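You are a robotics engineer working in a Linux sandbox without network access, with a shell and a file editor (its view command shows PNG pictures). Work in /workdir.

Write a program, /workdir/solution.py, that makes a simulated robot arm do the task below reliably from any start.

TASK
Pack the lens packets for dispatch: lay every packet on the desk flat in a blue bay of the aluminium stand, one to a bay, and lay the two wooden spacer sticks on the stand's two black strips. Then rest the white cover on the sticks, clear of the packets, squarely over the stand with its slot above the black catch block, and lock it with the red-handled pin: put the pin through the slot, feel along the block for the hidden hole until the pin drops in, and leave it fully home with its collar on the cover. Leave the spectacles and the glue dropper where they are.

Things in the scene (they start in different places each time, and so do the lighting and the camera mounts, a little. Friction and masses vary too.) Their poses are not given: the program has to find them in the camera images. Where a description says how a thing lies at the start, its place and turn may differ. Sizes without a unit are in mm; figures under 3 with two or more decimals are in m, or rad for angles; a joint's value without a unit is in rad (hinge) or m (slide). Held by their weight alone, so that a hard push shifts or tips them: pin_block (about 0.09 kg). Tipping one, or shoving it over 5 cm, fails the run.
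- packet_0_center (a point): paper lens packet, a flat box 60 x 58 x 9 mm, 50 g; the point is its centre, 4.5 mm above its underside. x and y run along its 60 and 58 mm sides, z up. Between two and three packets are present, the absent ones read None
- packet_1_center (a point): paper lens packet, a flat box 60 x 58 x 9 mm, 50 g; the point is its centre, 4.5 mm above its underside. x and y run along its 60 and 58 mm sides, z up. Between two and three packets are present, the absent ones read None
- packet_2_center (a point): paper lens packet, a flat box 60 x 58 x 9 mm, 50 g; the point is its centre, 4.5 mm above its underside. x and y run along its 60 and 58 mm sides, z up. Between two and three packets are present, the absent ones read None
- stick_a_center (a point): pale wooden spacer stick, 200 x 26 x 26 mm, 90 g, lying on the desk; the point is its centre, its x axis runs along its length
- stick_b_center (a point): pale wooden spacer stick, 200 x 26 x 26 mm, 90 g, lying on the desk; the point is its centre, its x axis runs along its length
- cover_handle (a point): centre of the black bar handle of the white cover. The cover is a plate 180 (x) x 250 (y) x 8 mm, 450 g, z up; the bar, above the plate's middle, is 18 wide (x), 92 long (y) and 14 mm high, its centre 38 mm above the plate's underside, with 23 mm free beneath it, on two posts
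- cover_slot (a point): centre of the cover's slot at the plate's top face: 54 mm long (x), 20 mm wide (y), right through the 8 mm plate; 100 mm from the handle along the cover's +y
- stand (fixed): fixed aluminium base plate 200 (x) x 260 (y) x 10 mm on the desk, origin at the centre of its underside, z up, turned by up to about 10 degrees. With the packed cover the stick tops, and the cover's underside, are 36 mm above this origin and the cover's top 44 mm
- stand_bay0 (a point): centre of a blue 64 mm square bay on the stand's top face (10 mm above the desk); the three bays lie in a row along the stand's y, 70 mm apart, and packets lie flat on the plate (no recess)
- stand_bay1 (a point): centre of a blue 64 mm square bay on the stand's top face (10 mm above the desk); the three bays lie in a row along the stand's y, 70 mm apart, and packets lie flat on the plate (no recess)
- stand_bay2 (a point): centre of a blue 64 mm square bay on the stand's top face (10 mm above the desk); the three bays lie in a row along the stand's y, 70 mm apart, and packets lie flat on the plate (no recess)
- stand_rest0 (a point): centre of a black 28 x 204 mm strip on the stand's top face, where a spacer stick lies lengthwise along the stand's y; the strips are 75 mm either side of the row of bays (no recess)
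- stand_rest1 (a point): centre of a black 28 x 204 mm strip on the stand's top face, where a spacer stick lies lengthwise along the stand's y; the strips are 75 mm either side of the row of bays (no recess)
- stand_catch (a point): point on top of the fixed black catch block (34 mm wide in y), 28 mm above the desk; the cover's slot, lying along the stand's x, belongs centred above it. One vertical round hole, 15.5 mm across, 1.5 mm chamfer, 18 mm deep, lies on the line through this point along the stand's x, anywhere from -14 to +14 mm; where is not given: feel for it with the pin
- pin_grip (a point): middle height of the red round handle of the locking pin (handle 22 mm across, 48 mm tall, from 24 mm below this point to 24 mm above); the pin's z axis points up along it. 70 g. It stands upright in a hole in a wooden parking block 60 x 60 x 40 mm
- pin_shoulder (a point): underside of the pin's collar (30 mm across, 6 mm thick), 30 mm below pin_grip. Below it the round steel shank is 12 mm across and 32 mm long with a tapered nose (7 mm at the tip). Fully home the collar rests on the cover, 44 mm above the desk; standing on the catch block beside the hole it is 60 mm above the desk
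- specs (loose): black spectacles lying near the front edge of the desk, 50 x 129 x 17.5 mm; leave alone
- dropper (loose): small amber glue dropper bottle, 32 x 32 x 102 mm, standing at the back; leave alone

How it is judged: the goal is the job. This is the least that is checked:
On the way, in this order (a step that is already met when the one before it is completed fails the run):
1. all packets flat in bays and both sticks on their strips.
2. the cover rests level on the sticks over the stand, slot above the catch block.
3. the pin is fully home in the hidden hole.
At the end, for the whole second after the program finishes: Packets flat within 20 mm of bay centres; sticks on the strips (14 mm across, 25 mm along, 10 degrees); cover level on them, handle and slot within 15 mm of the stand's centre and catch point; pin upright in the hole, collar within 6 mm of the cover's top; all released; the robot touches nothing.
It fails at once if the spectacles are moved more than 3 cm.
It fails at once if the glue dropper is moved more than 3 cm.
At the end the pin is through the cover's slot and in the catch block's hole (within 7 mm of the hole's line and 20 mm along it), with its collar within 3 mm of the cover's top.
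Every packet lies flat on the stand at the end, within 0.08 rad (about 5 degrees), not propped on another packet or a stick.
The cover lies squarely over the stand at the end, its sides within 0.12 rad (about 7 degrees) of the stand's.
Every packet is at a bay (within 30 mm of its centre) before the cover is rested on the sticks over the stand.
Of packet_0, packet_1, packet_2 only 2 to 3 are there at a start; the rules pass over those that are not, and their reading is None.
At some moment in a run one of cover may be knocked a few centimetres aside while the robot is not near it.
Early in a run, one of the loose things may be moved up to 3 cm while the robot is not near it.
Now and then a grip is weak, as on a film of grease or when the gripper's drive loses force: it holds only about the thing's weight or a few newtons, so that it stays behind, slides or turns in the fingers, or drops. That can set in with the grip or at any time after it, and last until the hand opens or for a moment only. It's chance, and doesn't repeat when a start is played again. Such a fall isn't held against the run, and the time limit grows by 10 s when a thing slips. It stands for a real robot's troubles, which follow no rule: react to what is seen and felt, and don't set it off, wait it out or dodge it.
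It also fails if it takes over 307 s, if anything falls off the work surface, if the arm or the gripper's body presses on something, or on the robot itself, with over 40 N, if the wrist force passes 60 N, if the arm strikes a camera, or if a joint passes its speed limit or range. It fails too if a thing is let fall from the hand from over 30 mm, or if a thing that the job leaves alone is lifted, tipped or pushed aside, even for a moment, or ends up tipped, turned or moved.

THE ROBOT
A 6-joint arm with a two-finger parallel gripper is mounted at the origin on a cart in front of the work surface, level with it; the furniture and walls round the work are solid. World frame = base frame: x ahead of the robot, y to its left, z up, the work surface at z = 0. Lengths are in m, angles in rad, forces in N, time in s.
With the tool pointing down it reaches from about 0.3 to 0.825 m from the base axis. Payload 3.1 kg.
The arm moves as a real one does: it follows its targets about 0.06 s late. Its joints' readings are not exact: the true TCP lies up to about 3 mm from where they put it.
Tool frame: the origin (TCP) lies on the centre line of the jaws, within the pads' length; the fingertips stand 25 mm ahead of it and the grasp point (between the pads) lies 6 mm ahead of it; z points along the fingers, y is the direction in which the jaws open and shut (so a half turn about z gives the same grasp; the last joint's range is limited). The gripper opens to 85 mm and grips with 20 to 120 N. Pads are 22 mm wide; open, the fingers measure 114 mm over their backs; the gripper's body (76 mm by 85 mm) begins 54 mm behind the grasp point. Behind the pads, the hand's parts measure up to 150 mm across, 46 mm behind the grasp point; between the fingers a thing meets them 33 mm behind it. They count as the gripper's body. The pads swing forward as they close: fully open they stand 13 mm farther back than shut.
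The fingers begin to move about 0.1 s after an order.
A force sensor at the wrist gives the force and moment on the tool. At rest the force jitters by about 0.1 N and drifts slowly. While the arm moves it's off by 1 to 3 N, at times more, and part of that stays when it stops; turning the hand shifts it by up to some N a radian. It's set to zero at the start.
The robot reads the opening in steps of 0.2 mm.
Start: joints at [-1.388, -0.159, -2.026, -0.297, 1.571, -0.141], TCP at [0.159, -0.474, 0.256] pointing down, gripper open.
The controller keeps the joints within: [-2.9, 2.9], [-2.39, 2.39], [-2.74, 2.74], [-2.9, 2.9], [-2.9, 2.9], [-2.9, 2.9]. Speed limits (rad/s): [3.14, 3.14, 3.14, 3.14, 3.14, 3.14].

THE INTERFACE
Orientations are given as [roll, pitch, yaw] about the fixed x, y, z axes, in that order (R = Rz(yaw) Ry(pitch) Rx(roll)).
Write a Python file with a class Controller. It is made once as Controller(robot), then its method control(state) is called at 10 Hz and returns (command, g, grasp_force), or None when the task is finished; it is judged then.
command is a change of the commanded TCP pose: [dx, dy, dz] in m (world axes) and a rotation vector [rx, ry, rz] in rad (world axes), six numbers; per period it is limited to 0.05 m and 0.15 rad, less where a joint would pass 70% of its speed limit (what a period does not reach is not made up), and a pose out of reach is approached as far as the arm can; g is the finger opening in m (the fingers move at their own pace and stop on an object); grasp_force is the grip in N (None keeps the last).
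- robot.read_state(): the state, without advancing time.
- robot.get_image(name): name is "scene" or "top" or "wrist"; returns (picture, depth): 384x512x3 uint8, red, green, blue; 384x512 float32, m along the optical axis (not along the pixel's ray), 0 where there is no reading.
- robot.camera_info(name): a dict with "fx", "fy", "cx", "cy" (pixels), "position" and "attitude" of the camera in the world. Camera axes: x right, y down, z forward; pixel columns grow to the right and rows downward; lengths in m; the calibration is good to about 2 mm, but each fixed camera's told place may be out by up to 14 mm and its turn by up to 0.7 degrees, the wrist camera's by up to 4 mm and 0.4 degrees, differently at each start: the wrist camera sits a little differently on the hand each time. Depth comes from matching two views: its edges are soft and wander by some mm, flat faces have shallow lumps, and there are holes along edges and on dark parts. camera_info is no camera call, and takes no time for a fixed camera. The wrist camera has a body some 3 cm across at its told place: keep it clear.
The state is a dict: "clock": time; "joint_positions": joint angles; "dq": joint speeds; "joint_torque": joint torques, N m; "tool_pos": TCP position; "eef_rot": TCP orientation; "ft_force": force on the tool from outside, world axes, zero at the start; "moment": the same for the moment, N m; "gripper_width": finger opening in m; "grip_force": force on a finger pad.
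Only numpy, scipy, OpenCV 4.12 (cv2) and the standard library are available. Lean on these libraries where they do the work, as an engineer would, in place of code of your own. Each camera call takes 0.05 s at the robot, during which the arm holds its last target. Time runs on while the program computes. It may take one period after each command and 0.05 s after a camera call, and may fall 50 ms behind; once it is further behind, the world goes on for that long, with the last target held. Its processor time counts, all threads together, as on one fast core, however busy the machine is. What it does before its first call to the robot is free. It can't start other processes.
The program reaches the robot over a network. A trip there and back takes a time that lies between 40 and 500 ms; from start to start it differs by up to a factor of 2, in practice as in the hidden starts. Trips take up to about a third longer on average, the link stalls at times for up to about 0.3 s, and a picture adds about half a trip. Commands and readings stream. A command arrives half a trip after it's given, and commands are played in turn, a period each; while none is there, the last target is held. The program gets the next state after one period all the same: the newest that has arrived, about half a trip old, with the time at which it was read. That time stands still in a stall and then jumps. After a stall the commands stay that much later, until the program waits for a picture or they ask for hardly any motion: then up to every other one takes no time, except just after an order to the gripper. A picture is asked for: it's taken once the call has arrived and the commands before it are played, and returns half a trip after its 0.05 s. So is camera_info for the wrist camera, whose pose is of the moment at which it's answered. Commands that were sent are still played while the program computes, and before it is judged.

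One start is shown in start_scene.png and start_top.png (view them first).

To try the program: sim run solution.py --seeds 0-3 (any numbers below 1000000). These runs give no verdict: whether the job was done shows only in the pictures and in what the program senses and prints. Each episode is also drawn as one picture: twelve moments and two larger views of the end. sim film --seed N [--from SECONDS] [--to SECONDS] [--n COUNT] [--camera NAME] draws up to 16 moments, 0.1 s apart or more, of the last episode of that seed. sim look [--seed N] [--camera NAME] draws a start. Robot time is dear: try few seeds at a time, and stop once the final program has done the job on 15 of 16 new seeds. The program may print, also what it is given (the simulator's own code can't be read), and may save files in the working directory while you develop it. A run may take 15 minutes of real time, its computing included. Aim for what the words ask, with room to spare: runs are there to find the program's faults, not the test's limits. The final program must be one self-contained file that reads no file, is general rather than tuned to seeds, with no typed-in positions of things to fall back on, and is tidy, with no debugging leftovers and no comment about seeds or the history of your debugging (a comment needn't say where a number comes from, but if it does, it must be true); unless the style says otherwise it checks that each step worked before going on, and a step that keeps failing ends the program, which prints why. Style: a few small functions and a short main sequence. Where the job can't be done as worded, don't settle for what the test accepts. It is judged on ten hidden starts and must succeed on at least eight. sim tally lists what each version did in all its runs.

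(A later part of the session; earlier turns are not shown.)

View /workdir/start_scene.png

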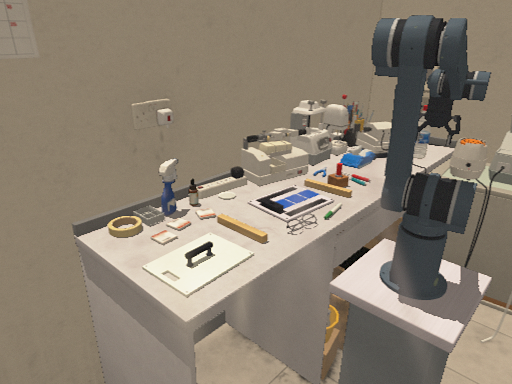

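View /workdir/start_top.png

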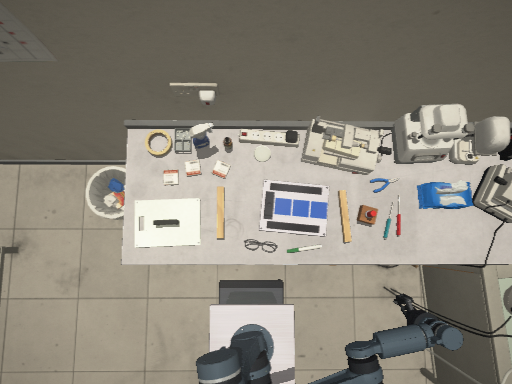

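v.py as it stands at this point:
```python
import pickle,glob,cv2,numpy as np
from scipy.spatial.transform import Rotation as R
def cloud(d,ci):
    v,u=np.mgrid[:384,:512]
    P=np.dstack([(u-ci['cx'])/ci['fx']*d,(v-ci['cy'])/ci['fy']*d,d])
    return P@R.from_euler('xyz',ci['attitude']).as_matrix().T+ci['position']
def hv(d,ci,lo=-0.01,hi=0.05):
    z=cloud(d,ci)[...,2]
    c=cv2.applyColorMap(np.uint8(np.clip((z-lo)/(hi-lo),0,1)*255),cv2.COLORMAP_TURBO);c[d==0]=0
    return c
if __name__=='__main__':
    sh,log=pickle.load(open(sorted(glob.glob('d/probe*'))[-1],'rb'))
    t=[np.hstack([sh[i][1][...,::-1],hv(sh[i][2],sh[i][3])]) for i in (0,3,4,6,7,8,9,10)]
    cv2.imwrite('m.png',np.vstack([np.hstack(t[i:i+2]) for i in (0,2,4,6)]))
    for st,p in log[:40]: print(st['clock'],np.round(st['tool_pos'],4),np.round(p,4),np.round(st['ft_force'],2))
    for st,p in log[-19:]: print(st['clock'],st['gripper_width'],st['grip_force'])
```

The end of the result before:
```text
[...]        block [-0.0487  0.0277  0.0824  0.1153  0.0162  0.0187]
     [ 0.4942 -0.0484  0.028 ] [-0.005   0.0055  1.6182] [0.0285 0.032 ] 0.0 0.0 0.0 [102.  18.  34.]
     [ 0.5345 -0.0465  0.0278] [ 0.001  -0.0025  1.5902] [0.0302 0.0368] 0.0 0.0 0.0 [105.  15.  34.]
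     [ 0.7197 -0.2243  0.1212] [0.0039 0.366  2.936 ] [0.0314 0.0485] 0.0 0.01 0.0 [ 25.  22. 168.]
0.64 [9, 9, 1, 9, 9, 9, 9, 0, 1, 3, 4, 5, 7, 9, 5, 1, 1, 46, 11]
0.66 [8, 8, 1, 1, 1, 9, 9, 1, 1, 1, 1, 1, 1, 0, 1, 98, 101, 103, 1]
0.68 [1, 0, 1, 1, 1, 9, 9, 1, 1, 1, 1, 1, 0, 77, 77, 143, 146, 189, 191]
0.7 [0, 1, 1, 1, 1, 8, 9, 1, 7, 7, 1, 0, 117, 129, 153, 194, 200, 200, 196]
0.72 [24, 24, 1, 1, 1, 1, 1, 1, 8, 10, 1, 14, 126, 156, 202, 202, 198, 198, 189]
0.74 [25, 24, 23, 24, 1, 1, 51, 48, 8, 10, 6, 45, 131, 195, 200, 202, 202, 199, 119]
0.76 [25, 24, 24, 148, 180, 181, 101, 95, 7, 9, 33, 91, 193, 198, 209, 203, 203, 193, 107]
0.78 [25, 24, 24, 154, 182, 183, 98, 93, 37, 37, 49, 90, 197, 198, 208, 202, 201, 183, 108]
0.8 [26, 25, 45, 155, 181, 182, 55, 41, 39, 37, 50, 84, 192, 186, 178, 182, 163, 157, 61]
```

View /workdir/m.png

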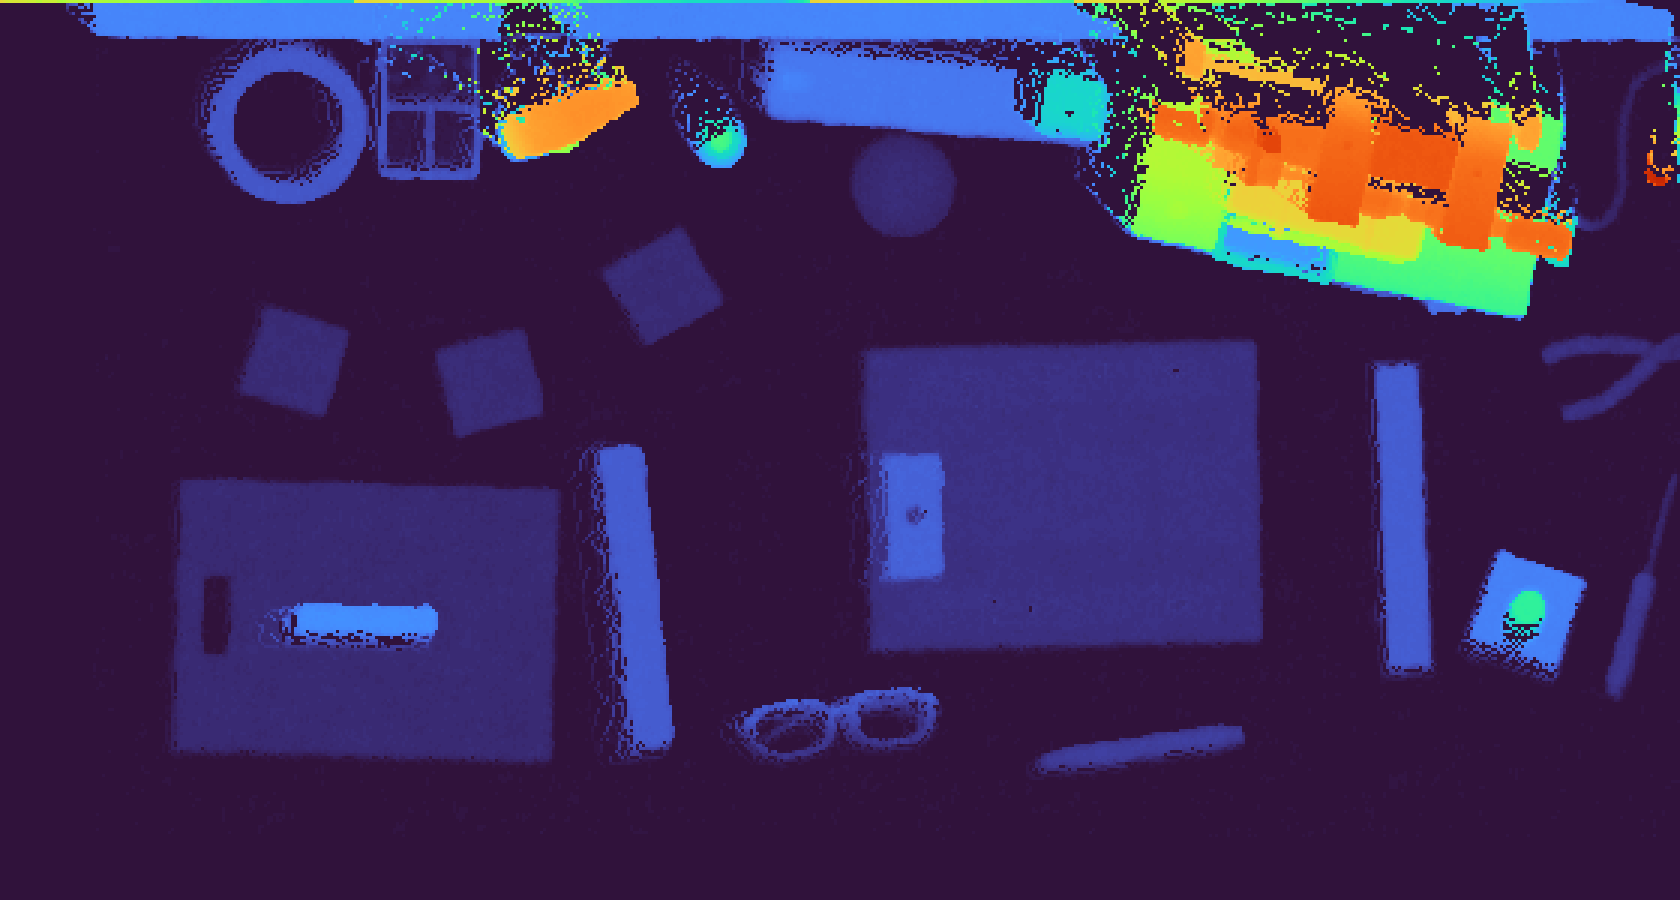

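```bash
cd /workdir; cat > solution.py <<'E'
"""Pack the lens packets, lay the spacer sticks, rest the cover on them and lock it with the pin.

Everything is found with the wrist camera, as flat top faces in a height map of the desk.
The steps are generators that yield one robot command per period. What was last seen decides
the next step, so a thing that slips or is knocked aside is simply dealt with again.
"""
from collections import Counter
from dataclasses import dataclass
from itertools import product

import cv2
import numpy as np
from scipy.spatial.transform import Rotation as Rot

QUARTER = np.pi / 2
DOWN = Rot.from_euler("x", np.pi)  # from a level frame to the tool pointing down
UP = np.array([0, 0, 1.0, 0, 0, 0])
TIP = 0.025                        # shut fingertips ahead of the TCP
HOVER = 0.30                       # TCP height for close looks and free travel
SURVEY = [(0.55, y, 0.40, 0, 0, -QUARTER) for y in (-0.42, -0.17, 0.08, 0.33)]  # spans the reach
CELL = 0.0015                      # resolution of the height map
TRIES = 4                          # failures of one step that end the program

PLATE_TOP, BLOCK_TOP, COVER_TOP = 0.010, 0.028, 0.044
BAYS_Y, STRIPS_X, SLOT_Y = (-0.095, -0.025, 0.045), (-0.075, 0.075), 0.100
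PIN_LENGTH, SHANK = 0.086, 0.032


@dataclass
class Kind:
    size: tuple     # x, y, z; the jaws close along x
    width: float    # between the jaws
    opening: float  # of the jaws on the way in and out
    bite: float     # of the fingertips below the top face
    force: float
    slide: float    # how far it can slide down and still be held


KINDS = {"packet": Kind((0.059, 0.059, 0.009), 0.059, 0.072, 0.007, 30, 0.007),
         "stick": Kind((0.026, 0.200, 0.026), 0.026, 0.042, 0.018, 50, 0.016),
         "cover": Kind((0.180, 0.250, 0.008), 0.018, 0.040, -0.016, 90, 0.020),
         "pin": Kind((0.022, 0.022, PIN_LENGTH), 0.022, 0.040, 0.036, 60, 0.0)}


class Mishap(Exception):
    """An attempt went wrong, and may be made again."""


@dataclass
class Thing:
    """A thing, or a place for one: the centre and attitude of its top face, z from the desk."""
    kind: str
    pos: np.ndarray
    rot: Rot
    floor: float  # the desk's height here, in the arm's readings

    @property
    def yaw(self):
        return self.rot.as_euler("xyz")[2]

    @property
    def tilt(self):
        return np.arccos(min(1.0, self.rot.as_matrix()[2, 2]))

    def local(self, points):
        return (points - self.pos) @ self.rot.as_matrix()

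    def place(self, kind, x, y, top):
        """A place at x, y in this thing's frame, with its top face at the given height."""
        return Thing(kind, np.r_[(self.pos + self.rot.apply([x, y, 0]))[:2], top], self.rot, self.floor)

    def is_at(self, place, reach, turn, period):
        """Whether it lies flat at a place, within a reach (x, y) and a turn (modulo its symmetry)."""
        return (np.all(abs(place.local(self.pos)) < [*reach, 0.0025]) and self.tilt < 0.05
                and abs(wrap(self.yaw - place.yaw, period)) < turn)


@dataclass
class Cloud:
    """Coloured points, levelled on the desk; floor is the desk's height in the arm's readings."""
    points: np.ndarray
    hsv: np.ndarray
    floor: float


def wrap(angle, period=2 * np.pi):
    return (angle + period / 2) % period - period / 2


def about_z(angle):
    return Rot.from_euler("z", angle)


# ---------------------------------------------------------------- seeing

def fit_plane(points):
    """Coefficients of z = a x + b y + c, and the rotation from the vertical to its normal."""
    plane = np.linalg.lstsq(np.c_[points[:, :2], np.ones(len(points))], points[:, 2], rcond=None)[0]
    return plane, Rot.align_vectors([[-plane[0], -plane[1], 1.0]], [UP[:3]])[0]


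def above(points, plane):
    return points[:, 2] - points[:, :2] @ plane[:2] - plane[2]


def unproject(depth, info):
    """Each pixel's point, in world axes from the camera."""
    v, u = np.indices(depth.shape)
    rays = np.dstack([(u - info["cx"]) / info["fx"], (v - info["cy"]) / info["fy"], np.ones(u.shape)])
    return (rays * depth[..., None]) @ Rot.from_euler("xyz", info["attitude"]).as_matrix().T


def make_cloud(hsv, points, camera, ceiling):
    """The points between the desk and a ceiling that cuts off the hand, levelled on the desk."""
    seen, height = points.any(axis=2), points[..., 2] + camera[2]
    hand = cv2.dilate(np.uint8(seen & (height > ceiling)), np.ones((13, 13)))
    keep = seen & (hand == 0) & (height > -0.02)
    low = points[keep & (height < 0.02)][::20]
    plane = np.array([0, 0, np.percentile(low[:, 2], 15)])
    for _ in range(4):
        plane, tilt = fit_plane(low[abs(above(low, plane)) < 0.0025])
    levelled = points[keep] @ tilt.as_matrix() + [camera[0], camera[1], -plane[2]]
    return Cloud(levelled, hsv[keep], camera[2] + plane[2])


def colours(hsv):
    """Which points are red, which wood-coloured and which blue."""
    hue, sat, val = hsv.astype(float).T
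    vivid = sat * val > 25 * 255
    return (((hue < 9) | (hue > 170)) & (sat > 110) & vivid, (hue >= 9) & (hue < 35) & (sat > 60),
            (hue > 98) & (hue < 125) & (sat > 120) & vivid)


def faces(cloud):
    """The smooth raised patches of the height map, each as indices into the cloud."""
    index = np.flatnonzero((cloud.points[:, 2] > -0.005) & (cloud.points[:, 2] < 0.13))
    points = cloud.points[index]
    cell = np.rint((points[:, :2] - points[:, :2].min(axis=0)) / CELL).astype(int)
    shape = tuple(cell.max(axis=0) + 1)
    flat = np.ravel_multi_index(cell.T, shape)
    count, total = (cv2.GaussianBlur(np.bincount(flat, w, np.prod(shape)).reshape(shape), (7, 7), 1.0)
                    for w in (np.ones(len(flat)), points[:, 2]))
    height = total / np.maximum(count, 1e-6)
    smooth = (np.hypot(*np.gradient(height, CELL)) < 0.6) & (height > 0.005) & (count > 0.05)
    smooth = cv2.morphologyEx(np.uint8(smooth), cv2.MORPH_OPEN, np.ones((3, 3)))
    owner = cv2.connectedComponents(smooth, connectivity=4)[1].ravel()[flat]
    return [index[owner == k] for k in np.flatnonzero(np.bincount(owner) > 25) if k]


def outline(points):
    """Centre, attitude (y along the longer side) and sides of the rectangle round a face."""
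    plane, tilt = fit_plane(points)
    points = points[above(points, plane) > -0.001]  # without the soft edges
    middle = points.mean(axis=0)
    centre, sides, angle = cv2.minAreaRect(np.float32(((points - middle) @ tilt.as_matrix())[:, :2]))
    yaw = np.radians(angle) + (QUARTER if sides[0] > sides[1] else 0)
    return middle + tilt.apply([*centre, 0]), tilt * about_z(yaw), np.sort(sides)


def recognise(points, hsv, floor):
    """The thing of which a face is the top, or None."""
    pos, rot, sides = outline(points)
    red, wood, blue = colours(hsv)
    local = (points - pos) @ rot.as_matrix()

    def measures(size):  # a face comes out a few millimetres smaller than its thing
        return np.all((sides > np.array(size[:2]) - 0.016) & (sides < np.array(size[:2]) + 0.005))

    if measures(KINDS["packet"].size) and np.abs(local[:, :2]).sum(axis=1).max() > 0.42 * sides.sum():
        return Thing("packet", pos, rot, floor) if red.mean() < 0.4 and wood.mean() < 0.4 else None
    if measures(KINDS["stick"].size) and wood.mean() > 0.6:
        return Thing("stick", pos, rot, floor)
    if measures(KINDS["pin"].size) and red.mean() > 0.8 and pos[2] > 0.08:
        return Thing("pin", pos, Rot.identity(), floor)
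    if measures(KINDS["cover"].size) and blue.mean() < 0.02:
        solid = [np.all(abs(local[:, :2] - [0, y]) < [0.022, 0.007], axis=1).sum() for y in (SLOT_Y, -SLOT_Y)]
        return Thing("cover", pos, rot * about_z(np.pi * np.argmin(solid)), floor)
    if sides[0] > 0.18 and blue.mean() > 0.15:
        row, along, sides = outline(points[blue & (abs(local[:, 0]) < 0.05)])
        if measures((0.064, 0.204)):  # the row of bays lies off the plate's centre, away from the catch
            yaw = along.as_euler("xyz")[2] + np.pi * (along.inv().apply(pos - row)[1] < 0)
            return Thing("stand", row, about_z(yaw), floor).place("stand", 0, -BAYS_Y[1], PLATE_TOP)
    return None


def find_things(cloud):
    found = (recognise(cloud.points[face], cloud.hsv[face], cloud.floor) for face in faces(cloud))
    return [thing for thing in found if thing]


def thin_out(points, cell=0.005):
    """The highest point in each cell of a grid."""
    points = points[np.argsort(-points[:, 2])]
    return points[np.unique(np.rint(points[:, :2] / cell) @ [1, 1e4], return_index=True)[1]]


# ---------------------------------------------------------------- planning
# A pose is x, y, z, roll, pitch, yaw; with roll and pitch zero the tool points straight down.

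def attitude(pose):
    return Rot.from_euler("xyz", pose[3:])


def fingertips(width):
    """How far the fingertips stand ahead of the TCP: they swing back as the jaws open."""
    return TIP - 0.013 * (width / 0.085) ** 2.5


def wrist_turn(pose):
    """About the angle of the last joint."""
    return abs(np.arctan2(pose[1], pose[0]) - 0.14 - pose[5])


def grip_pose(thing, turn, offset=0.0):
    """The pose in which the hand holds a thing, turned about and shifted along its top face."""
    kind = KINDS[thing.kind]
    rot = (thing.rot if thing.tilt > 0.07 else about_z(thing.yaw)) * about_z(turn)
    pos = thing.pos + rot.apply([offset, 0, fingertips(kind.width) - kind.bite])
    return np.r_[pos + thing.floor * UP[:3], rot.as_euler("xyz")]


def hand_boxes(width):
    """Fingers, links, knuckles, body and camera, as opposite corners about the TCP (z up)."""
    tip, pad = -fingertips(width), width / 2
    return [((-0.012, -pad - 0.015, tip), (0.012, pad + 0.015, 0.05)),
            ((-0.020, -pad - 0.033, tip + 0.035), (0.020, pad + 0.033, 0.10)),
            ((-0.020, -0.075, tip + 0.055), (0.020, 0.075, 0.12)),
            ((-0.040, -0.045, 0.048), (0.040, 0.045, 0.40)),
            ((0.0, -0.010, 0.095), (0.110, 0.045, 0.40))]


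def clearance(pose, boxes, points):
    """The least distance from boxes that move with the hand to any point; negative inside."""
    local = (points - pose[:3]) @ attitude(pose).as_matrix()
    local = local[np.abs(local[:, :2]).max(axis=1) < 0.18]
    return min(np.maximum(low - local, local - high).max(axis=1).min(initial=1.0) for low, high in boxes)


def plan_grip(thing, goal, obstacles):
    """The poses to take a thing in and to leave it in: roomy, near its middle, with little turning."""
    kind = KINDS[thing.kind]
    boxes = hand_boxes(kind.opening)
    crosswise = (QUARTER, -QUARTER)
    takes = crosswise + (0, np.pi) if thing.kind == "packet" else crosswise
    offsets = (0, 0.02, -0.02, 0.04, -0.04) if thing.kind == "stick" else (0,)
    options = []
    for take, leave, offset in product(takes, crosswise, offsets):
        pick, put = grip_pose(thing, take, offset), grip_pose(goal, leave, offset)
        if max(wrist_turn(pick), wrist_turn(put)) < 2.75 and (thing.kind != "cover" or take == leave):
            room = [min(clearance(pose, boxes, obstacles), 0.015) for pose in (pick, put)]
            cost = (0.1 * abs(offset) + 0.02 * abs(pick[3]) - sum(room) - min(room)
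                    + 0.0005 * (abs(pick[5] - put[5]) + wrist_turn(pick) + wrist_turn(put)))
            options.append((cost, pick, put))
    if not options:
        raise Mishap(f"the wrist cannot turn far enough for the {thing.kind}")
    return min(options, key=lambda option: option[0])[1:]


def plan_carry(kind, pick, put, obstacles):
    """The lowest clear way: up, turning while moving into line with the goal, then along to it."""
    top = kind.bite - fingertips(kind.width)
    half = (kind.size[1] / 2, kind.size[0] / 2)
    boxes = hand_boxes(kind.width) + [((-half[0], -half[1], top - kind.size[2]), (*half, top))]
    lowest = max(0.055 + kind.size[2] - top, pick[2] + 0.025, put[2] + 0.025)
    for z in np.arange(lowest, HOVER, 0.02):
        path = np.array([pick, put, put])
        path[:, 2], path[1, 1] = z, pick[1]
        poses = np.vstack([np.linspace(a, b, 14) for a, b in zip(path, path[1:])])
        if all(clearance(pose, boxes, obstacles) > 0.012 for pose in poses):
            break
    return path


# ---------------------------------------------------------------- moving

class Arm:
    """Keeps track of the commanded pose, and watches the wrist force and the grip while moving."""

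    def __init__(self, state):
        self.state, self.opening, self.force, self.holding = state, 0.085, 40, False
        self.pose = self.reading

    @property
    def reading(self):
        rot = Rot.from_euler("xyz", self.state["eef_rot"]) * DOWN.inv()
        return np.r_[self.state["tool_pos"], rot.as_euler("xyz")]

    def step(self, pose):
        turn = (attitude(pose) * attitude(self.pose).inv()).as_rotvec()
        command, self.pose = np.r_[pose[:3] - self.pose[:3], turn], np.array(pose, float)
        yield command, self.opening, self.force
        if self.holding and self.state["gripper_width"] < 0.004:
            self.holding = False
            raise Mishap("the thing slipped out of the hand")

    def wait(self, periods):
        for _ in range(periods):
            yield from self.step(self.pose)

    def settle(self):
        """Wait for the arm to arrive; if it comes to rest elsewhere, go by its readings."""
        for _ in range(25):
            yield from self.wait(1)
            error = abs(self.reading - self.pose)
            if error[:3].max() < 0.0008 and error[3:].max() < 0.004 and abs(self.state["dq"]).max() < 0.02:
                return
        self.pose = self.reading

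    def move(self, *poses, speed=0.28):
        """Go through free space, smoothly from pose to pose, and settle."""
        for pose in poses:
            start, way = self.pose, pose - self.pose
            length, turn = np.linalg.norm(way[:3]), np.linalg.norm(way[3:])
            periods = int(10 * max(np.hypot(length / speed, turn / 0.9), 2 * np.sqrt(length))) + 1
            for share in (1 - np.cos(np.linspace(0, np.pi, periods + 1)[1:])) / 2:
                yield from self.step(start + share * way)
                if np.linalg.norm(self.state["ft_force"]) > 30 and way[2] < 0.9 * length:
                    yield from self.step(self.reading)
                    raise Mishap("the hand ran into something")
        yield from self.settle()

    def creep(self, z, limit=6.0):
        """Go down to height z, or until something pushes back: returns that force, or None.

        The target never leads the arm by more than about a millimetre, which bounds the force
        whatever the network's delay."""
        rest, arrived = self.state["ft_force"], 0
        for _ in range(30 + int((self.pose[2] - z) / 0.0001)):
            target = max(z, self.pose[2] - 0.0006, self.reading[2] - 0.0012)
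            yield from self.step(self.pose - max(0.0, self.pose[2] - target) * UP)
            push = self.state["ft_force"] - rest
            if np.linalg.norm(push) > limit:
                yield from self.step(self.pose + (self.reading[2] + 0.0003 - self.pose[2]) * UP)
                yield from self.wait(3)
                return push
            if self.reading[2] < z + 0.0003:
                break
        return None

    def jaws(self, opening):
        """Move empty jaws, or let go."""
        self.opening, self.holding = opening, False
        for _ in range(20):
            yield from self.wait(1)
            if abs(self.state["gripper_width"] - opening) < 0.002:
                return

    def grip(self, kind):
        """Close on a thing; a grip that comes out weak is taken again."""
        for _ in range(2):
            self.opening, self.force, firm = 0.0, kind.force, 0
            for _ in range(20):
                yield from self.wait(1)
                firm = firm + 1 if self.state["grip_force"] > 0.6 * kind.force else 0
                if firm == 3:
                    break
            if firm == 3 and abs(self.state["gripper_width"] - kind.width) < 0.004:
                self.holding = True
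                return
            yield from self.jaws(kind.opening)
        raise Mishap("the jaws got no proper grip")

    def withdraw(self):
        """Set down whatever is held, open a little and rise."""
        if self.holding:
            self.holding = False
            yield from self.creep(TIP)
        if self.opening == 0:
            yield from self.jaws(min(0.085, self.state["gripper_width"] + 0.016))
        yield from self.move(self.pose + max(0.0, HOVER - self.pose[2]) * UP)


# ---------------------------------------------------------------- the job

class Controller:
    def __init__(self, robot):
        self.robot, self.arm = robot, Arm(robot.read_state())
        self.camera_shift = np.zeros(3)  # true less told place of the wrist camera, on the hand
        self.things, self.tall = [], np.zeros((0, 3))
        self.stand = self.cover_home = None
        self.packet_count = 2
        self.commands = self.run()

    def control(self, state):
        self.arm.state = state
        return next(self.commands, None)

    def run(self):
        failures, step = Counter(), self.survey
        while step:
            try:
                yield from step()
                step = self.next_step()
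            except Mishap as why:
                failures[step] += 1
                print(f"{step.__name__}: {why}")
                yield from self.arm.withdraw()
                if failures[step] == TRIES:
                    print(f"Giving up: {step.__name__} failed {TRIES} times.")
                    return
                step = self.survey
        print("Packed and locked.")

    def next_step(self):
        """The step that what was last seen calls for; None when all is done."""
        if not self.stand:
            return self.calibrate
        cover = self.the("cover")
        if self.seated(cover):
            return None if self.locked() else self.lock
        if np.all(abs(self.stand.local(cover.pos)[:2]) < [0.20, 0.27]):
            return self.uncover
        if len(self.all("packet")) < self.packet_count or len(self.all("stick")) < 2:
            raise Mishap("a packet or a stick is missing")
        if self.loose("packet"):
            return self.pack_packet
        return self.lay_stick if self.loose("stick") else self.rest_cover

    # What is where

    def all(self, kind):
        return [thing for thing in self.things if thing.kind == kind]

    def the(self, kind):
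        if not self.all(kind):
            raise Mishap(f"the {kind} is not to be seen")
        return self.all(kind)[0]

    def places(self, kind):
        spots = [(0, y) for y in BAYS_Y] if kind == "packet" else [(x, 0) for x in STRIPS_X]
        return [self.stand.place(kind, x, y, PLATE_TOP + KINDS[kind].size[2]) for x, y in spots]

    def loose(self, kind):
        """The packets or sticks that do not lie well at a place of theirs."""
        limits = ((0.008, 0.008), 0.15, QUARTER) if kind == "packet" else ((0.006, 0.012), 0.06, np.pi)
        return [thing for thing in self.all(kind)
                if not any(thing.is_at(place, *limits) for place in self.places(kind))]

    def seated(self, cover):
        catch = self.stand.place("cover", 0, SLOT_Y, COVER_TOP)
        slot = cover.place("cover", 0, SLOT_Y, cover.pos[2])
        return cover.tilt < 0.02 and slot.is_at(catch, (0.006, 0.0045), 0.05, 2 * np.pi)

    def locked(self):
        home = self.stand.place("pin", 0, SLOT_Y, COVER_TOP + PIN_LENGTH - SHANK)
        return self.the("pin").is_at(home, (0.02, 0.005), np.pi, np.pi)

    # Looking

    def picture(self):
        """Colours and points (from the camera) of the wrist camera's pixels, and the camera's place."""
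        rgb, depth = self.robot.get_image("wrist")
        info = self.robot.camera_info("wrist")
        camera = info["position"] + attitude(self.arm.pose).apply(self.camera_shift)
        return cv2.cvtColor(rgb, cv2.COLOR_RGB2HSV), unproject(cv2.medianBlur(depth, 3), info), camera

    def view(self, pose):
        yield from self.arm.move(np.array(pose))
        cloud = make_cloud(*self.picture(), ceiling=pose[2] - 0.085)
        self.tall = thin_out(np.vstack([self.tall, cloud.points[cloud.points[:, 2] > 0.05]]))
        return cloud

    def look_at(self, thing, yaw):
        """The cloud and the things seen from above a thing."""
        x, y, _ = thing.pos + about_z(yaw).apply([0.01, 0, 0])
        cloud = yield from self.view((x, y, HOVER, 0, 0, yaw))
        return cloud, find_things(cloud)

    def find_again(self, thing, yaw):
        """A close look at a thing: where it is now, and what stands round it."""
        cloud, seen = yield from self.look_at(thing, yaw)
        near = [other for other in seen
                if other.kind == thing.kind and np.linalg.norm(other.pos - thing.pos) < 0.05]
        if not near:
            raise Mishap(f"the {thing.kind} is not where it was")
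        return near[0], cloud

    def survey(self):
        self.arm.opening, self.tall = 0.085, self.tall[:0]
        clouds = []
        for pose in SURVEY if self.arm.pose[1] < 0 else SURVEY[::-1]:
            clouds.append((yield from self.view(pose)))
        self.things = find_things(Cloud(np.vstack([cloud.points for cloud in clouds]),
                                        np.vstack([cloud.hsv for cloud in clouds]), clouds[0].floor))
        self.packet_count = max(self.packet_count, len(self.all("packet")))
        self.cover_home = self.cover_home or self.the("cover")

    def inspect_stand(self, moved):
        """Look at the stand, and go by that for all that is on it and for the thing just moved."""
        def on_stand(thing):
            return np.all(abs(self.stand.local(thing.pos)[:2]) < [0.10, 0.13])

        _, seen = yield from self.look_at(self.stand, self.arm.pose[5])
        self.things = ([thing for thing in self.things if thing is not moved and not on_stand(thing)]
                       + [thing for thing in seen if on_stand(thing)])

    def calibrate(self):
        """Find the camera's true place from two opposite views of the stand and a touch on it."""
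        stand, views = self.the("stand"), []
        for yaw in (-QUARTER, QUARTER):
            views.append((yield from self.find_again(stand, yaw))[0])
        first, second = views
        stand = Thing("stand", (first.pos + second.pos) / 2, Rot.concatenate([first.rot, second.rot]).mean(),
                      (first.floor + second.floor) / 2)
        expected = np.r_[stand.pos[:2], stand.floor + PLATE_TOP + TIP, 0, 0, QUARTER]
        self.arm.opening = 0.0
        yield from self.arm.move(expected + 0.009 * UP)
        if (yield from self.arm.creep(expected[2] - 0.009)) is None:
            raise Mishap("the fingers did not meet the stand")
        rise = self.arm.pose[2] - 0.0003 - expected[2]
        self.camera_shift += about_z(-QUARTER).apply(stand.pos - second.pos) + rise * UP[:3]
        stand.floor += rise
        self.stand = stand
        yield from self.arm.withdraw()

    # Handling

    def obstacles(self, thing, cloud=None):
        """All that is tall or close by, but for the thing itself, in the arm's readings."""
        points = self.tall if cloud is None else np.vstack([self.tall, thin_out(cloud.points[cloud.points[:, 2] > 0.005])])
        own = np.all(abs(thing.local(points)[:, :2]) < np.array(KINDS[thing.kind].size[:2]) / 2 + 0.005, axis=1)
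        return points[~own] + thing.floor * UP[:3]

    def take(self, kind, pose):
        self.arm.opening = kind.opening
        above_it = np.r_[pose[:3] + attitude(pose).apply([0, 0, 0.06]), pose[3:]]
        yield from self.arm.move(np.r_[above_it[:2], HOVER, pose[3:]], pose + 0.008 * UP)
        if (yield from self.arm.creep(pose[2])) is not None:
            raise Mishap("the fingers landed on something")
        yield from self.arm.grip(kind)

    def transfer(self, thing, goal):
        """Look at a thing closely, take it, and set it down at the goal."""
        kind = KINDS[thing.kind]
        self.arm.opening = 0.085
        yaw = wrap(thing.yaw, np.pi) if thing.kind == "cover" else plan_grip(thing, goal, self.obstacles(thing))[0][5]
        thing, cloud = yield from self.find_again(thing, yaw)
        pick, put = plan_grip(thing, goal, self.obstacles(thing, cloud))
        path = plan_carry(kind, pick, put, self.obstacles(thing))
        yield from self.take(kind, pick)
        yield from self.arm.move(*path, put + kind.slide * UP, speed=0.2)
        yield from self.arm.creep(put[2] + 0.0005, limit=10.0)
        yield from self.arm.jaws(kind.opening)
        yield from self.arm.withdraw()
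        self.arm.opening = 0.085

    def load(self, thing, places):
        """Bring a packet or stick to the first of the places that is free, and check it."""
        others = [other for other in self.all(thing.kind) if other is not thing]
        goal = next((place for place in places
                     if all(np.linalg.norm(other.pos - place.pos) > 0.055 for other in others)), None)
        if not goal:
            raise Mishap(f"no place is free for the {thing.kind}")
        left = len(self.loose(thing.kind)) - 1
        yield from self.transfer(thing, goal)
        yield from self.inspect_stand(thing)
        if len(self.loose(thing.kind)) > left or len(self.all(thing.kind)) <= len(others):
            raise Mishap(f"the {thing.kind} did not come to lie well")

    def pack_packet(self):
        packet = min(self.loose("packet"), key=lambda thing: np.linalg.norm(thing.pos - self.stand.pos))
        yield from self.load(packet, self.places("packet"))

    def lay_stick(self):
        """A stick from the left goes to the far strip, on a way that keeps off the desk's front."""
        stick = max(self.loose("stick"), key=lambda thing: thing.pos[1])
        x, y, _ = self.stand.local(stick.pos)
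        far_first = x > 0 if abs(y) < 0.13 else y > 0
        yield from self.load(stick, self.places("stick")[::-1 if far_first else 1])

    def rest_cover(self):
        cover = self.the("cover")
        yield from self.transfer(cover, self.stand.place("cover", 0, 0, COVER_TOP))
        yield from self.inspect_stand(cover)
        if not self.seated(self.the("cover")):
            raise Mishap("the cover did not come to rest squarely")

    def uncover(self):
        """Take a misplaced cover back to the desk, so that what is under it can be checked."""
        home = self.cover_home
        turned = np.pi * (abs(wrap(home.yaw - self.stand.yaw)) > QUARTER)
        yield from self.transfer(self.the("cover"), Thing("cover", home.pos, about_z(home.yaw + turned), self.stand.floor))
        yield from self.survey()

    def lock(self):
        seen = self.the("pin")
        self.arm.opening = 0.085
        pin, _ = yield from self.find_again(seen, 0.0)
        parked = grip_pose(pin, 0.0)
        yield from self.take(KINDS["pin"], parked)
        yield from self.arm.move(parked + 0.04 * UP, speed=0.08)
        yield from self.arm.move(np.r_[parked[:2], HOVER, parked[3:]])
        _, things = yield from self.look_at(self.stand, self.stand.yaw)
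        home = any(thing.kind == "cover" and self.seated(thing) for thing in things) and (yield from self.insert_pin())
        if not home:
            yield from self.arm.move(self.arm.pose + (HOVER - self.arm.pose[2]) * UP, np.r_[parked[:2], HOVER, parked[3:]], parked + 0.04 * UP)
            yield from self.push_pin(parked[2])
        yield from self.arm.jaws(KINDS["pin"].opening)
        yield from self.arm.withdraw()
        if not home:
            raise Mishap("the cover has moved, or the hole was not found")
        self.arm.opening = 0.085
        yield from self.inspect_stand(seen)
        if not self.locked():
            raise Mishap("the pin is not home")

    def insert_pin(self):
        """Put the pin through the slot and feel along the block; returns whether it went home."""
        def standing(x):
            return grip_pose(self.stand.place("pin", x, SLOT_Y, BLOCK_TOP + PIN_LENGTH), 0.0)

        yield from self.arm.move(np.r_[standing(0)[:2], HOVER, standing(0)[3:]], standing(0) + 0.022 * UP)
        if (yield from self.arm.creep(standing(0)[2] + 0.003)) is not None:
            return False
        for x in (0, 0.006, 0.012, -0.006, -0.012, -0.017, 0.017):
            yield from self.arm.move(self.arm.pose + (standing(x)[2] + 0.002 - self.arm.pose[2]) * UP, standing(x) + 0.002 * UP)
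            push = yield from self.arm.creep(standing(x)[2] - 0.003, limit=4.0)
            if push is None or self.arm.pose[2] < standing(x)[2] - 0.001 or np.hypot(*push[:2]) > 0.5 * push[2]:
                if (yield from self.push_pin(standing(x)[2] + COVER_TOP - SHANK - BLOCK_TOP)):
                    return True
        return False

    def push_pin(self, z):
        """Lower the pin into a hole until its collar rests at hand height z, giving way sideways."""
        for _ in range(8):
            push = yield from self.arm.creep(z - 0.002)
            if self.arm.pose[2] < z + 0.002:
                return True
            if push is None or np.hypot(*push[:2]) < 0.15 * push[2]:
                break
            aside = 0.001 * push[:2] / np.hypot(*push[:2])
            yield from self.arm.move(self.arm.pose + np.r_[aside, 0.0005, 0, 0, 0])
        return False
E
cat > dbg_tail.py <<'E'

# ---- development logging
import pickle, time as _t
np.set_printoptions(precision=4, suppress=True, linewidth=200)
_C = Controller
_LOG = {'st': [], 'pics': [], 'ev': []}
_me = [None]
def _p(*a):
    print('%.1f' % _me[0].arm.state['clock'], *a)
def _wrapgen(cls, name, show=lambda self, r, a: ''):
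    f = getattr(cls, name)
    def g(self, *a, **k):
        r = yield from f(self, *a, **k)
        s = show(self, r, a)
        if s is not None: _p(name, s)
        return r
    g.__name__ = name
    setattr(cls, name, g)
def _fmt(c, ts):
    o = []
    for t in ts:
        if c.stand: o.append('%s(%.1f %.1f %.1f y%.3f t%.3f)' % (t.kind[:3], *(c.stand.local(t.pos)[:2] * 1e3), t.pos[2] * 1e3, wrap(t.yaw - c.stand.yaw, {'packet': QUARTER, 'stick': np.pi}.get(t.kind, 2 * np.pi)), t.tilt))
        else: o.append('%s(%.0f %.0f %.0f y%.2f)' % (t.kind[:3], *(t.pos * 1e3), t.yaw))
    return ' '.join(o)
_wrapgen(_C, 'survey', lambda s, r, a: _fmt(s, s.things))
_wrapgen(_C, 'inspect_stand', lambda s, r, a: _fmt(s, [t for t in s.things if abs(s.stand.local(t.pos)[1]) < 0.13 and (t.kind == a[0].kind or t.kind == 'cover')]))
_wrapgen(_C, 'calibrate', lambda s, r, a: (s.camera_shift * 1e3, s.stand.pos, round(s.stand.yaw, 3), round(s.stand.floor, 4)).__repr__())
_wrapgen(Arm, 'creep', lambda s, r, a: None if r is None else '%s to %.1f at %s' % (r.round(1), a[0] * 1e3, ((_me[0].stand.local(s.reading[:3]) + [0, 0, 0.01 - _me[0].stand.floor] if _me[0].stand else s.reading[:3]) * 1e3).round(1)))
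_wrapgen(Arm, 'grip', lambda s, r, a: 'w %.1f f %.0f' % (s.state['gripper_width'] * 1e3, s.state['grip_force']))
_pc = plan_carry
def plan_carry(kind, pick, put, obs):
    path = _pc(kind, pick, put, obs)
    _p('plan', pick.round(3), put.round(3), 'z %.3f' % path[0, 2], 'room %.0f %.0f' % tuple(1e3 * clearance(p, hand_boxes(kind.opening), obs) for p in (pick, put)))
    return path
class _Rob:
    def __init__(s, r): s.r = r
    def __getattr__(s, n): return getattr(s.r, n)
    def get_image(s, n):
        s.im = s.r.get_image(n); return s.im
    def camera_info(s, n):
        ci = s.r.camera_info(n); c = _me[0]
        _LOG['pics'].append((*s.im, ci, c.arm.state, c.arm.pose.copy(), c.camera_shift.copy())); return ci
class Controller(_C):
    def __init__(s, robot):
        _me[0] = s; s.weak = False
        super().__init__(_Rob(robot))
    def control(s, st):
        try: r = super().control(st)
        except Exception:
            import traceback; print(traceback.format_exc()); r = None
        _LOG['st'].append((st, s.arm.pose.copy(), s.arm.opening, s.arm.holding))
        w = bool(s.arm.holding and st['grip_force'] < 0.6 * s.arm.force)
        if w != s.weak: _p('WEAK' if w else 'weak ends', st['grip_force'], st['gripper_width'], st['tool_pos'])
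        s.weak = w
        if r is None or (st['clock'] > 300 and 'saved' not in _LOG):
            _LOG['saved'] = 1
            n = 'd/run_%d.pk' % (_t.time() * 10 % 1e7); pickle.dump(_LOG, open(n, 'wb')); print(n)
        return r
E
cat > go.sh <<'E'
cd /workdir; cat solution.py dbg_tail.py > dbg.py; sim run dbg.py --seeds $1
E
cat > a.py <<'E'
from v import *
import solution as S,time
np.set_printoptions(precision=4,suppress=True,linewidth=150)
for f in sorted(glob.glob('d/probe*')):
  sh,log=pickle.load(open(f,'rb'))
  for i,(n,im,d,ci,st) in enumerate(sh):
    if n!='wrist' or st['tool_pos'][2]<0.2 or st['tool_pos'][0]<0.3:continue
    c=S.make_cloud(cv2.cvtColor(im,cv2.COLOR_RGB2HSV),S.unproject(cv2.medianBlur(d,3),ci),ci['position'],st['tool_pos'][2]-0.085)
    print(i,[(t.kind,t.pos,round(float(t.yaw),3)) for t in S.find_things(c)])
    for a in S.faces(c):
        p,r,s=S.outline(c.points[a])
        if s[0]>0.19 and s[1]>0.25: print('   plate',p,s)
E
python3 a.py
```

```text
3 [('stick', array([ 0.4884, -0.3492,  0.0259]), 1.203), ('stand', array([ 0.5568, -0.1703,  0.01  ]), -0.126), ('pin', array([ 0.5233, -0.4719,  0.0936]), 0.0)]
4 [('stand', array([ 0.5577, -0.169 ,  0.01  ]), -0.126)]
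   plate [ 0.5551 -0.1684  0.0102] [0.1916 0.2567]
7 [('stick', array([0.4486, 0.1434, 0.0259]), 1.706)]
8 [('cover', array([0.4094, 0.3333, 0.008 ]), 0.034), ('stick', array([0.4493, 0.1421, 0.0259]), 1.701), ('packet', array([0.6238, 0.3556, 0.0087]), 2.788), ('packet', array([0.6384, 0.1127, 0.0086]), 0.312), ('packet', array([0.6788, 0.1942, 0.0086]), 1.019)]
9 [('cover', array([0.4096, 0.3325, 0.008 ]), 0.036), ('stick', array([0.4499, 0.1415, 0.0259]), 1.704)]
10 [('cover', array([0.4094, 0.3333, 0.008 ]), 0.038), ('stick', array([0.4502, 0.1419, 0.0259]), 1.699)]
0 [('stick', array([ 0.5153, -0.3747,  0.0259]), 1.599), ('stand', array([ 0.5294, -0.1495,  0.01  ]), 0.018), ('pin', array([ 0.4528, -0.4575,  0.0933]), 0.0)]
   plate [ 0.53   -0.1493  0.0103] [0.1955 0.2523]
1 [('stick', array([0.4609, 0.1368, 0.0256]), 1.678), ('stick', array([ 0.5156, -0.3757,  0.026 ]), 1.621), ('stand', array([ 0.5292, -0.1494,  0.01  ]), 0.02), ('packet', array([ 0.7267, -0.2257,  0.1237]), 2.904), ('packet', array([ 0.7389, -0.0456,  0.0079]), 2.189)]
   plate [ 0.5299 -0.1496  0.0102] [0.1952 0.2545]
2 [('cover', array([0.4459, 0.3167, 0.0079]), -0.024), ('stick', array([0.4613, 0.1372, 0.026 ]), 1.692), ('packet', array([0.6058, 0.2331, 0.0085]), 0.229), ('packet', array([0.6192, 0.3637, 0.0085]), 1.274), ('packet', array([0.6693, 0.1179, 0.0084]), 0.527)]
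3 [('cover', array([0.4457, 0.3168, 0.008 ]), -0.028), ('packet', array([0.6048, 0.2337, 0.0085]), 0.222), ('packet', array([0.619 , 0.3647, 0.0085]), 1.275)]
4 [('cover', array([0.4455, 0.317 , 0.008 ]), -0.029), ('stick', array([0.4609, 0.1371, 0.0259]), 1.672), ('packet', array([0.6045, 0.2347, 0.0087]), 0.257), ('packet', array([0.6191, 0.3651, 0.0086]), 1.314)]
5 [('stand', array([ 0.5292, -0.1474,  0.01  ]), 0.027)]
   plate [ 0.5291 -0.148   0.0102] [0.1958 0.2556]
6 [('stick', array([0.4606, 0.1373, 0.0259]), 1.672), ('stand', array([ 0.5295, -0.1492,  0.01  ]), 0.022)]
   plate [ 0.53   -0.1488  0.0102] [0.1961 0.2562]
```

```bash
cd /workdir; python3 - <<'E'
s=open('solution.py').read()
s=s.replace('''    if measures(KINDS["packet"].size) and np.abs(local[:, :2]).sum(axis=1).max() > 0.42 * sides.sum():
        return Thing("packet", pos, rot, floor) if red.mean() < 0.4 and wood.mean() < 0.4 else None
''','''    if measures(KINDS["packet"].size) and 0.03 < red.mean() < 0.4 and pos[2] < 0.06:  # its red band
        return Thing("packet", pos, rot, floor)
''')
open('solution.py','w').write(s)
E
bash go.sh 1
```

```text
seed 1: ran (205.09 s, 0.85 s of it while the program computed)
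  peaks (forces smoothed over 0.04 s; joint_speed as a share of its limit): {'wrist_N': 22.41, 'joint_speed': 0.47}
  printed:
    9.7 survey cov(423 281 8 y-3.01) sti(436 83 26 y1.50) sta(537 -103 10 y0.13) pin(433 -450 94 y0.00) sti(520 -353 26 y1.05) pac(630 327 9 y1.38) pac(656 221 8 y1.24) pac(705 125 9 y2.36)
    21.7 creep [-7.4  1.6  8.3] to 28.4 at [ 534.9 -104.6   36.1]
    23.8 calibrate (array([ 1.2645, -3.2646, -1.2662]), array([ 0.5348, -0.1045,  0.01  ]), np.float64(0.134), np.float64(0.0012))
    27.1 plan [ 0.701  0.124  0.022  0.     0.    -0.804] [ 0.547 -0.199  0.033  0.     0.    -1.437] z 0.177 room 10 54
    31.9 grip w 58.9 f 34
    42.6 inspect_stand pac(-0.5 -95.8 18.6 y-0.007 t0.001)
    46.6 plan [ 0.652  0.217  0.023  0.     0.    -1.897] [ 0.538 -0.129  0.033  0.     0.    -1.437] z 0.077 room 22 72
    54.7 grip w 58.9 f 34
    63.9 inspect_stand pac(-0.5 -21.8 18.6 y-0.002 t0.004) pac(-0.4 -95.6 18.6 y-0.016 t0.002)
    67.0 plan [ 0.627  0.325  0.023  0.     0.    -0.212] [ 0.529 -0.06   0.033  0.     0.    -1.437] z 0.077 room 38 106
    71.6 grip w 56.9 f 34
    82.1 inspect_stand pac(-1.0 44.8 18.7 y-0.007 t0.003) pac(-0.4 -21.7 18.6 y-0.006 t0.000) pac(0.0 -95.5 18.7 y0.003 t0.003)
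    84.9 plan [ 0.472  0.076  0.034  0.     0.    -0.082] [ 0.614 -0.134  0.043  0.     0.    -1.437] z 0.087 room 1000 27
    90.2 grip w 24.7 f 54
    103.1 inspect_stand sti(75.7 -1.4 35.9 y0.007 t0.002)
    105.6 plan [ 0.517 -0.356  0.034  0.     0.    -0.536] [ 0.46  -0.114  0.043  0.     0.    -1.437] z 0.087 room 29 1000
    110.4 grip w 24.7 f 54
    120.9 inspect_stand sti(-77.8 -0.3 36.0 y0.004 t0.002) sti(75.8 -0.9 35.9 y0.001 t0.005)
    rest_cover: the cover is not where it was
    136.3 survey cov(-97.3 362.9 8.0 y3.131 t0.000) pin(-150.1 -329.3 94.3 y-0.134 t0.000) sti(-76.9 0.2 36.0 y0.005 t0.011) pac(-1.6 44.5 18.7 y0.006 t0.002) pac(-1.0 -21.0 18.6 y-0.007 t0.005) pac(-0.7 -94.8 18.6 y-0.020 t0.006) sti(75.2 -0.7 36.1 y-0.005 t0.011)
    140.3 plan [0.391 0.242 0.05  0.    0.    1.694] [ 0.535 -0.104  0.086  0.     0.    -1.437] z 0.111 room 1000 89
    146.3 grip w 16.0 f 90
    162.0 creep [-2.4  0.8  9.7] to 86.4 at [ 0.4  0.1 85.8]
    166.9 inspect_stand cov(-0.2 1.5 44.0 y-0.001 t0.000)
    176.6 grip w 20.6 f 59
    189.1 creep [-0.9 -0.   5.1] to 100.7 at [  0.6  99.9 102.4]
    191.2 creep [-1.7  0.3  4.2] to 100.7 at [  6.9  99.7 102.6]
    193.1 creep [-1.4  0.3  4.8] to 100.7 at [ 12.9  99.9 102.6]
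    199.6 creep [-1.   0.1  6.3] to 85.7 at [-5.2 99.7 86.5]
    203.4 inspect_stand cov(-2.4 1.6 44.0 y-0.002 t0.000) pin(-6.6 102.2 98.0 y-0.134 t0.000)
    Packed and locked.
    d/run_2176706.pk
seed 1 drawn, picture: /workdir/pics/film_3_1.png
1 run
```

View /workdir/pics/film_3_1.png

```bash
cd /workdir; cat > b.py <<'E'
from v import *
import sys
np.set_printoptions(precision=4,suppress=True,linewidth=170)
L=pickle.load(open(sys.argv[1],'rb'))
if sys.argv[2]=='p':
    ps=[p for p in L['pics'] if float(sys.argv[3])<=p[3]['clock']<=float(sys.argv[4])][:8]
    t=[np.hstack([p[0][...,::-1],hv(p[1],p[2],hi=0.1)]) for p in ps]
    print([p[3]['clock'] for p in ps])
    if len(t)%2:t.append(t[0]*0)
    cv2.imwrite('m.png',np.vstack([np.hstack(t[i:i+2]) for i in range(0,len(t),2)]))
else:
    for st,pose,o,h in L['st']:
        if float(sys.argv[3])<=st['clock']<=float(sys.argv[4]): print('%.2f'%st['clock'],(st['tool_pos']*1e3).round(1),(pose[:3]*1e3).round(1),st['ft_force'].round(1),st['moment'].round(2),'w%.1f f%.0f'%(st['gripper_width']*1e3,st['grip_force']),o,h)
E
python3 b.py d/run_2176706.pk s 46.5 55; python3 b.py d/run_2176706.pk s 154 164;python3 b.py d/run_2176706.pk s 186 200; python3 b.py d/run_2176706.pk p 160 205
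```

View /workdir/m.png

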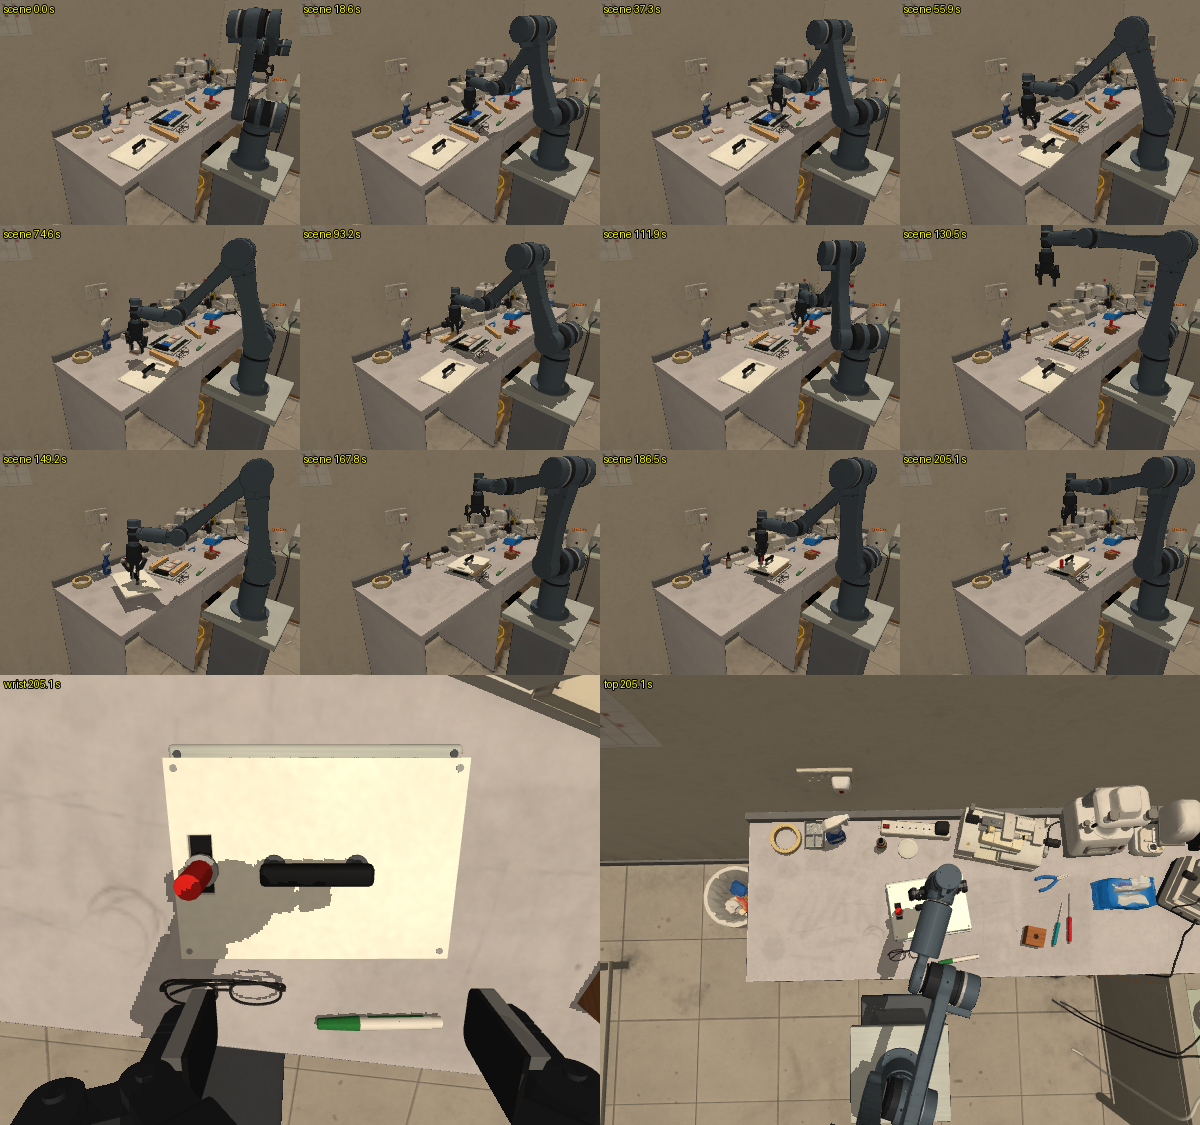

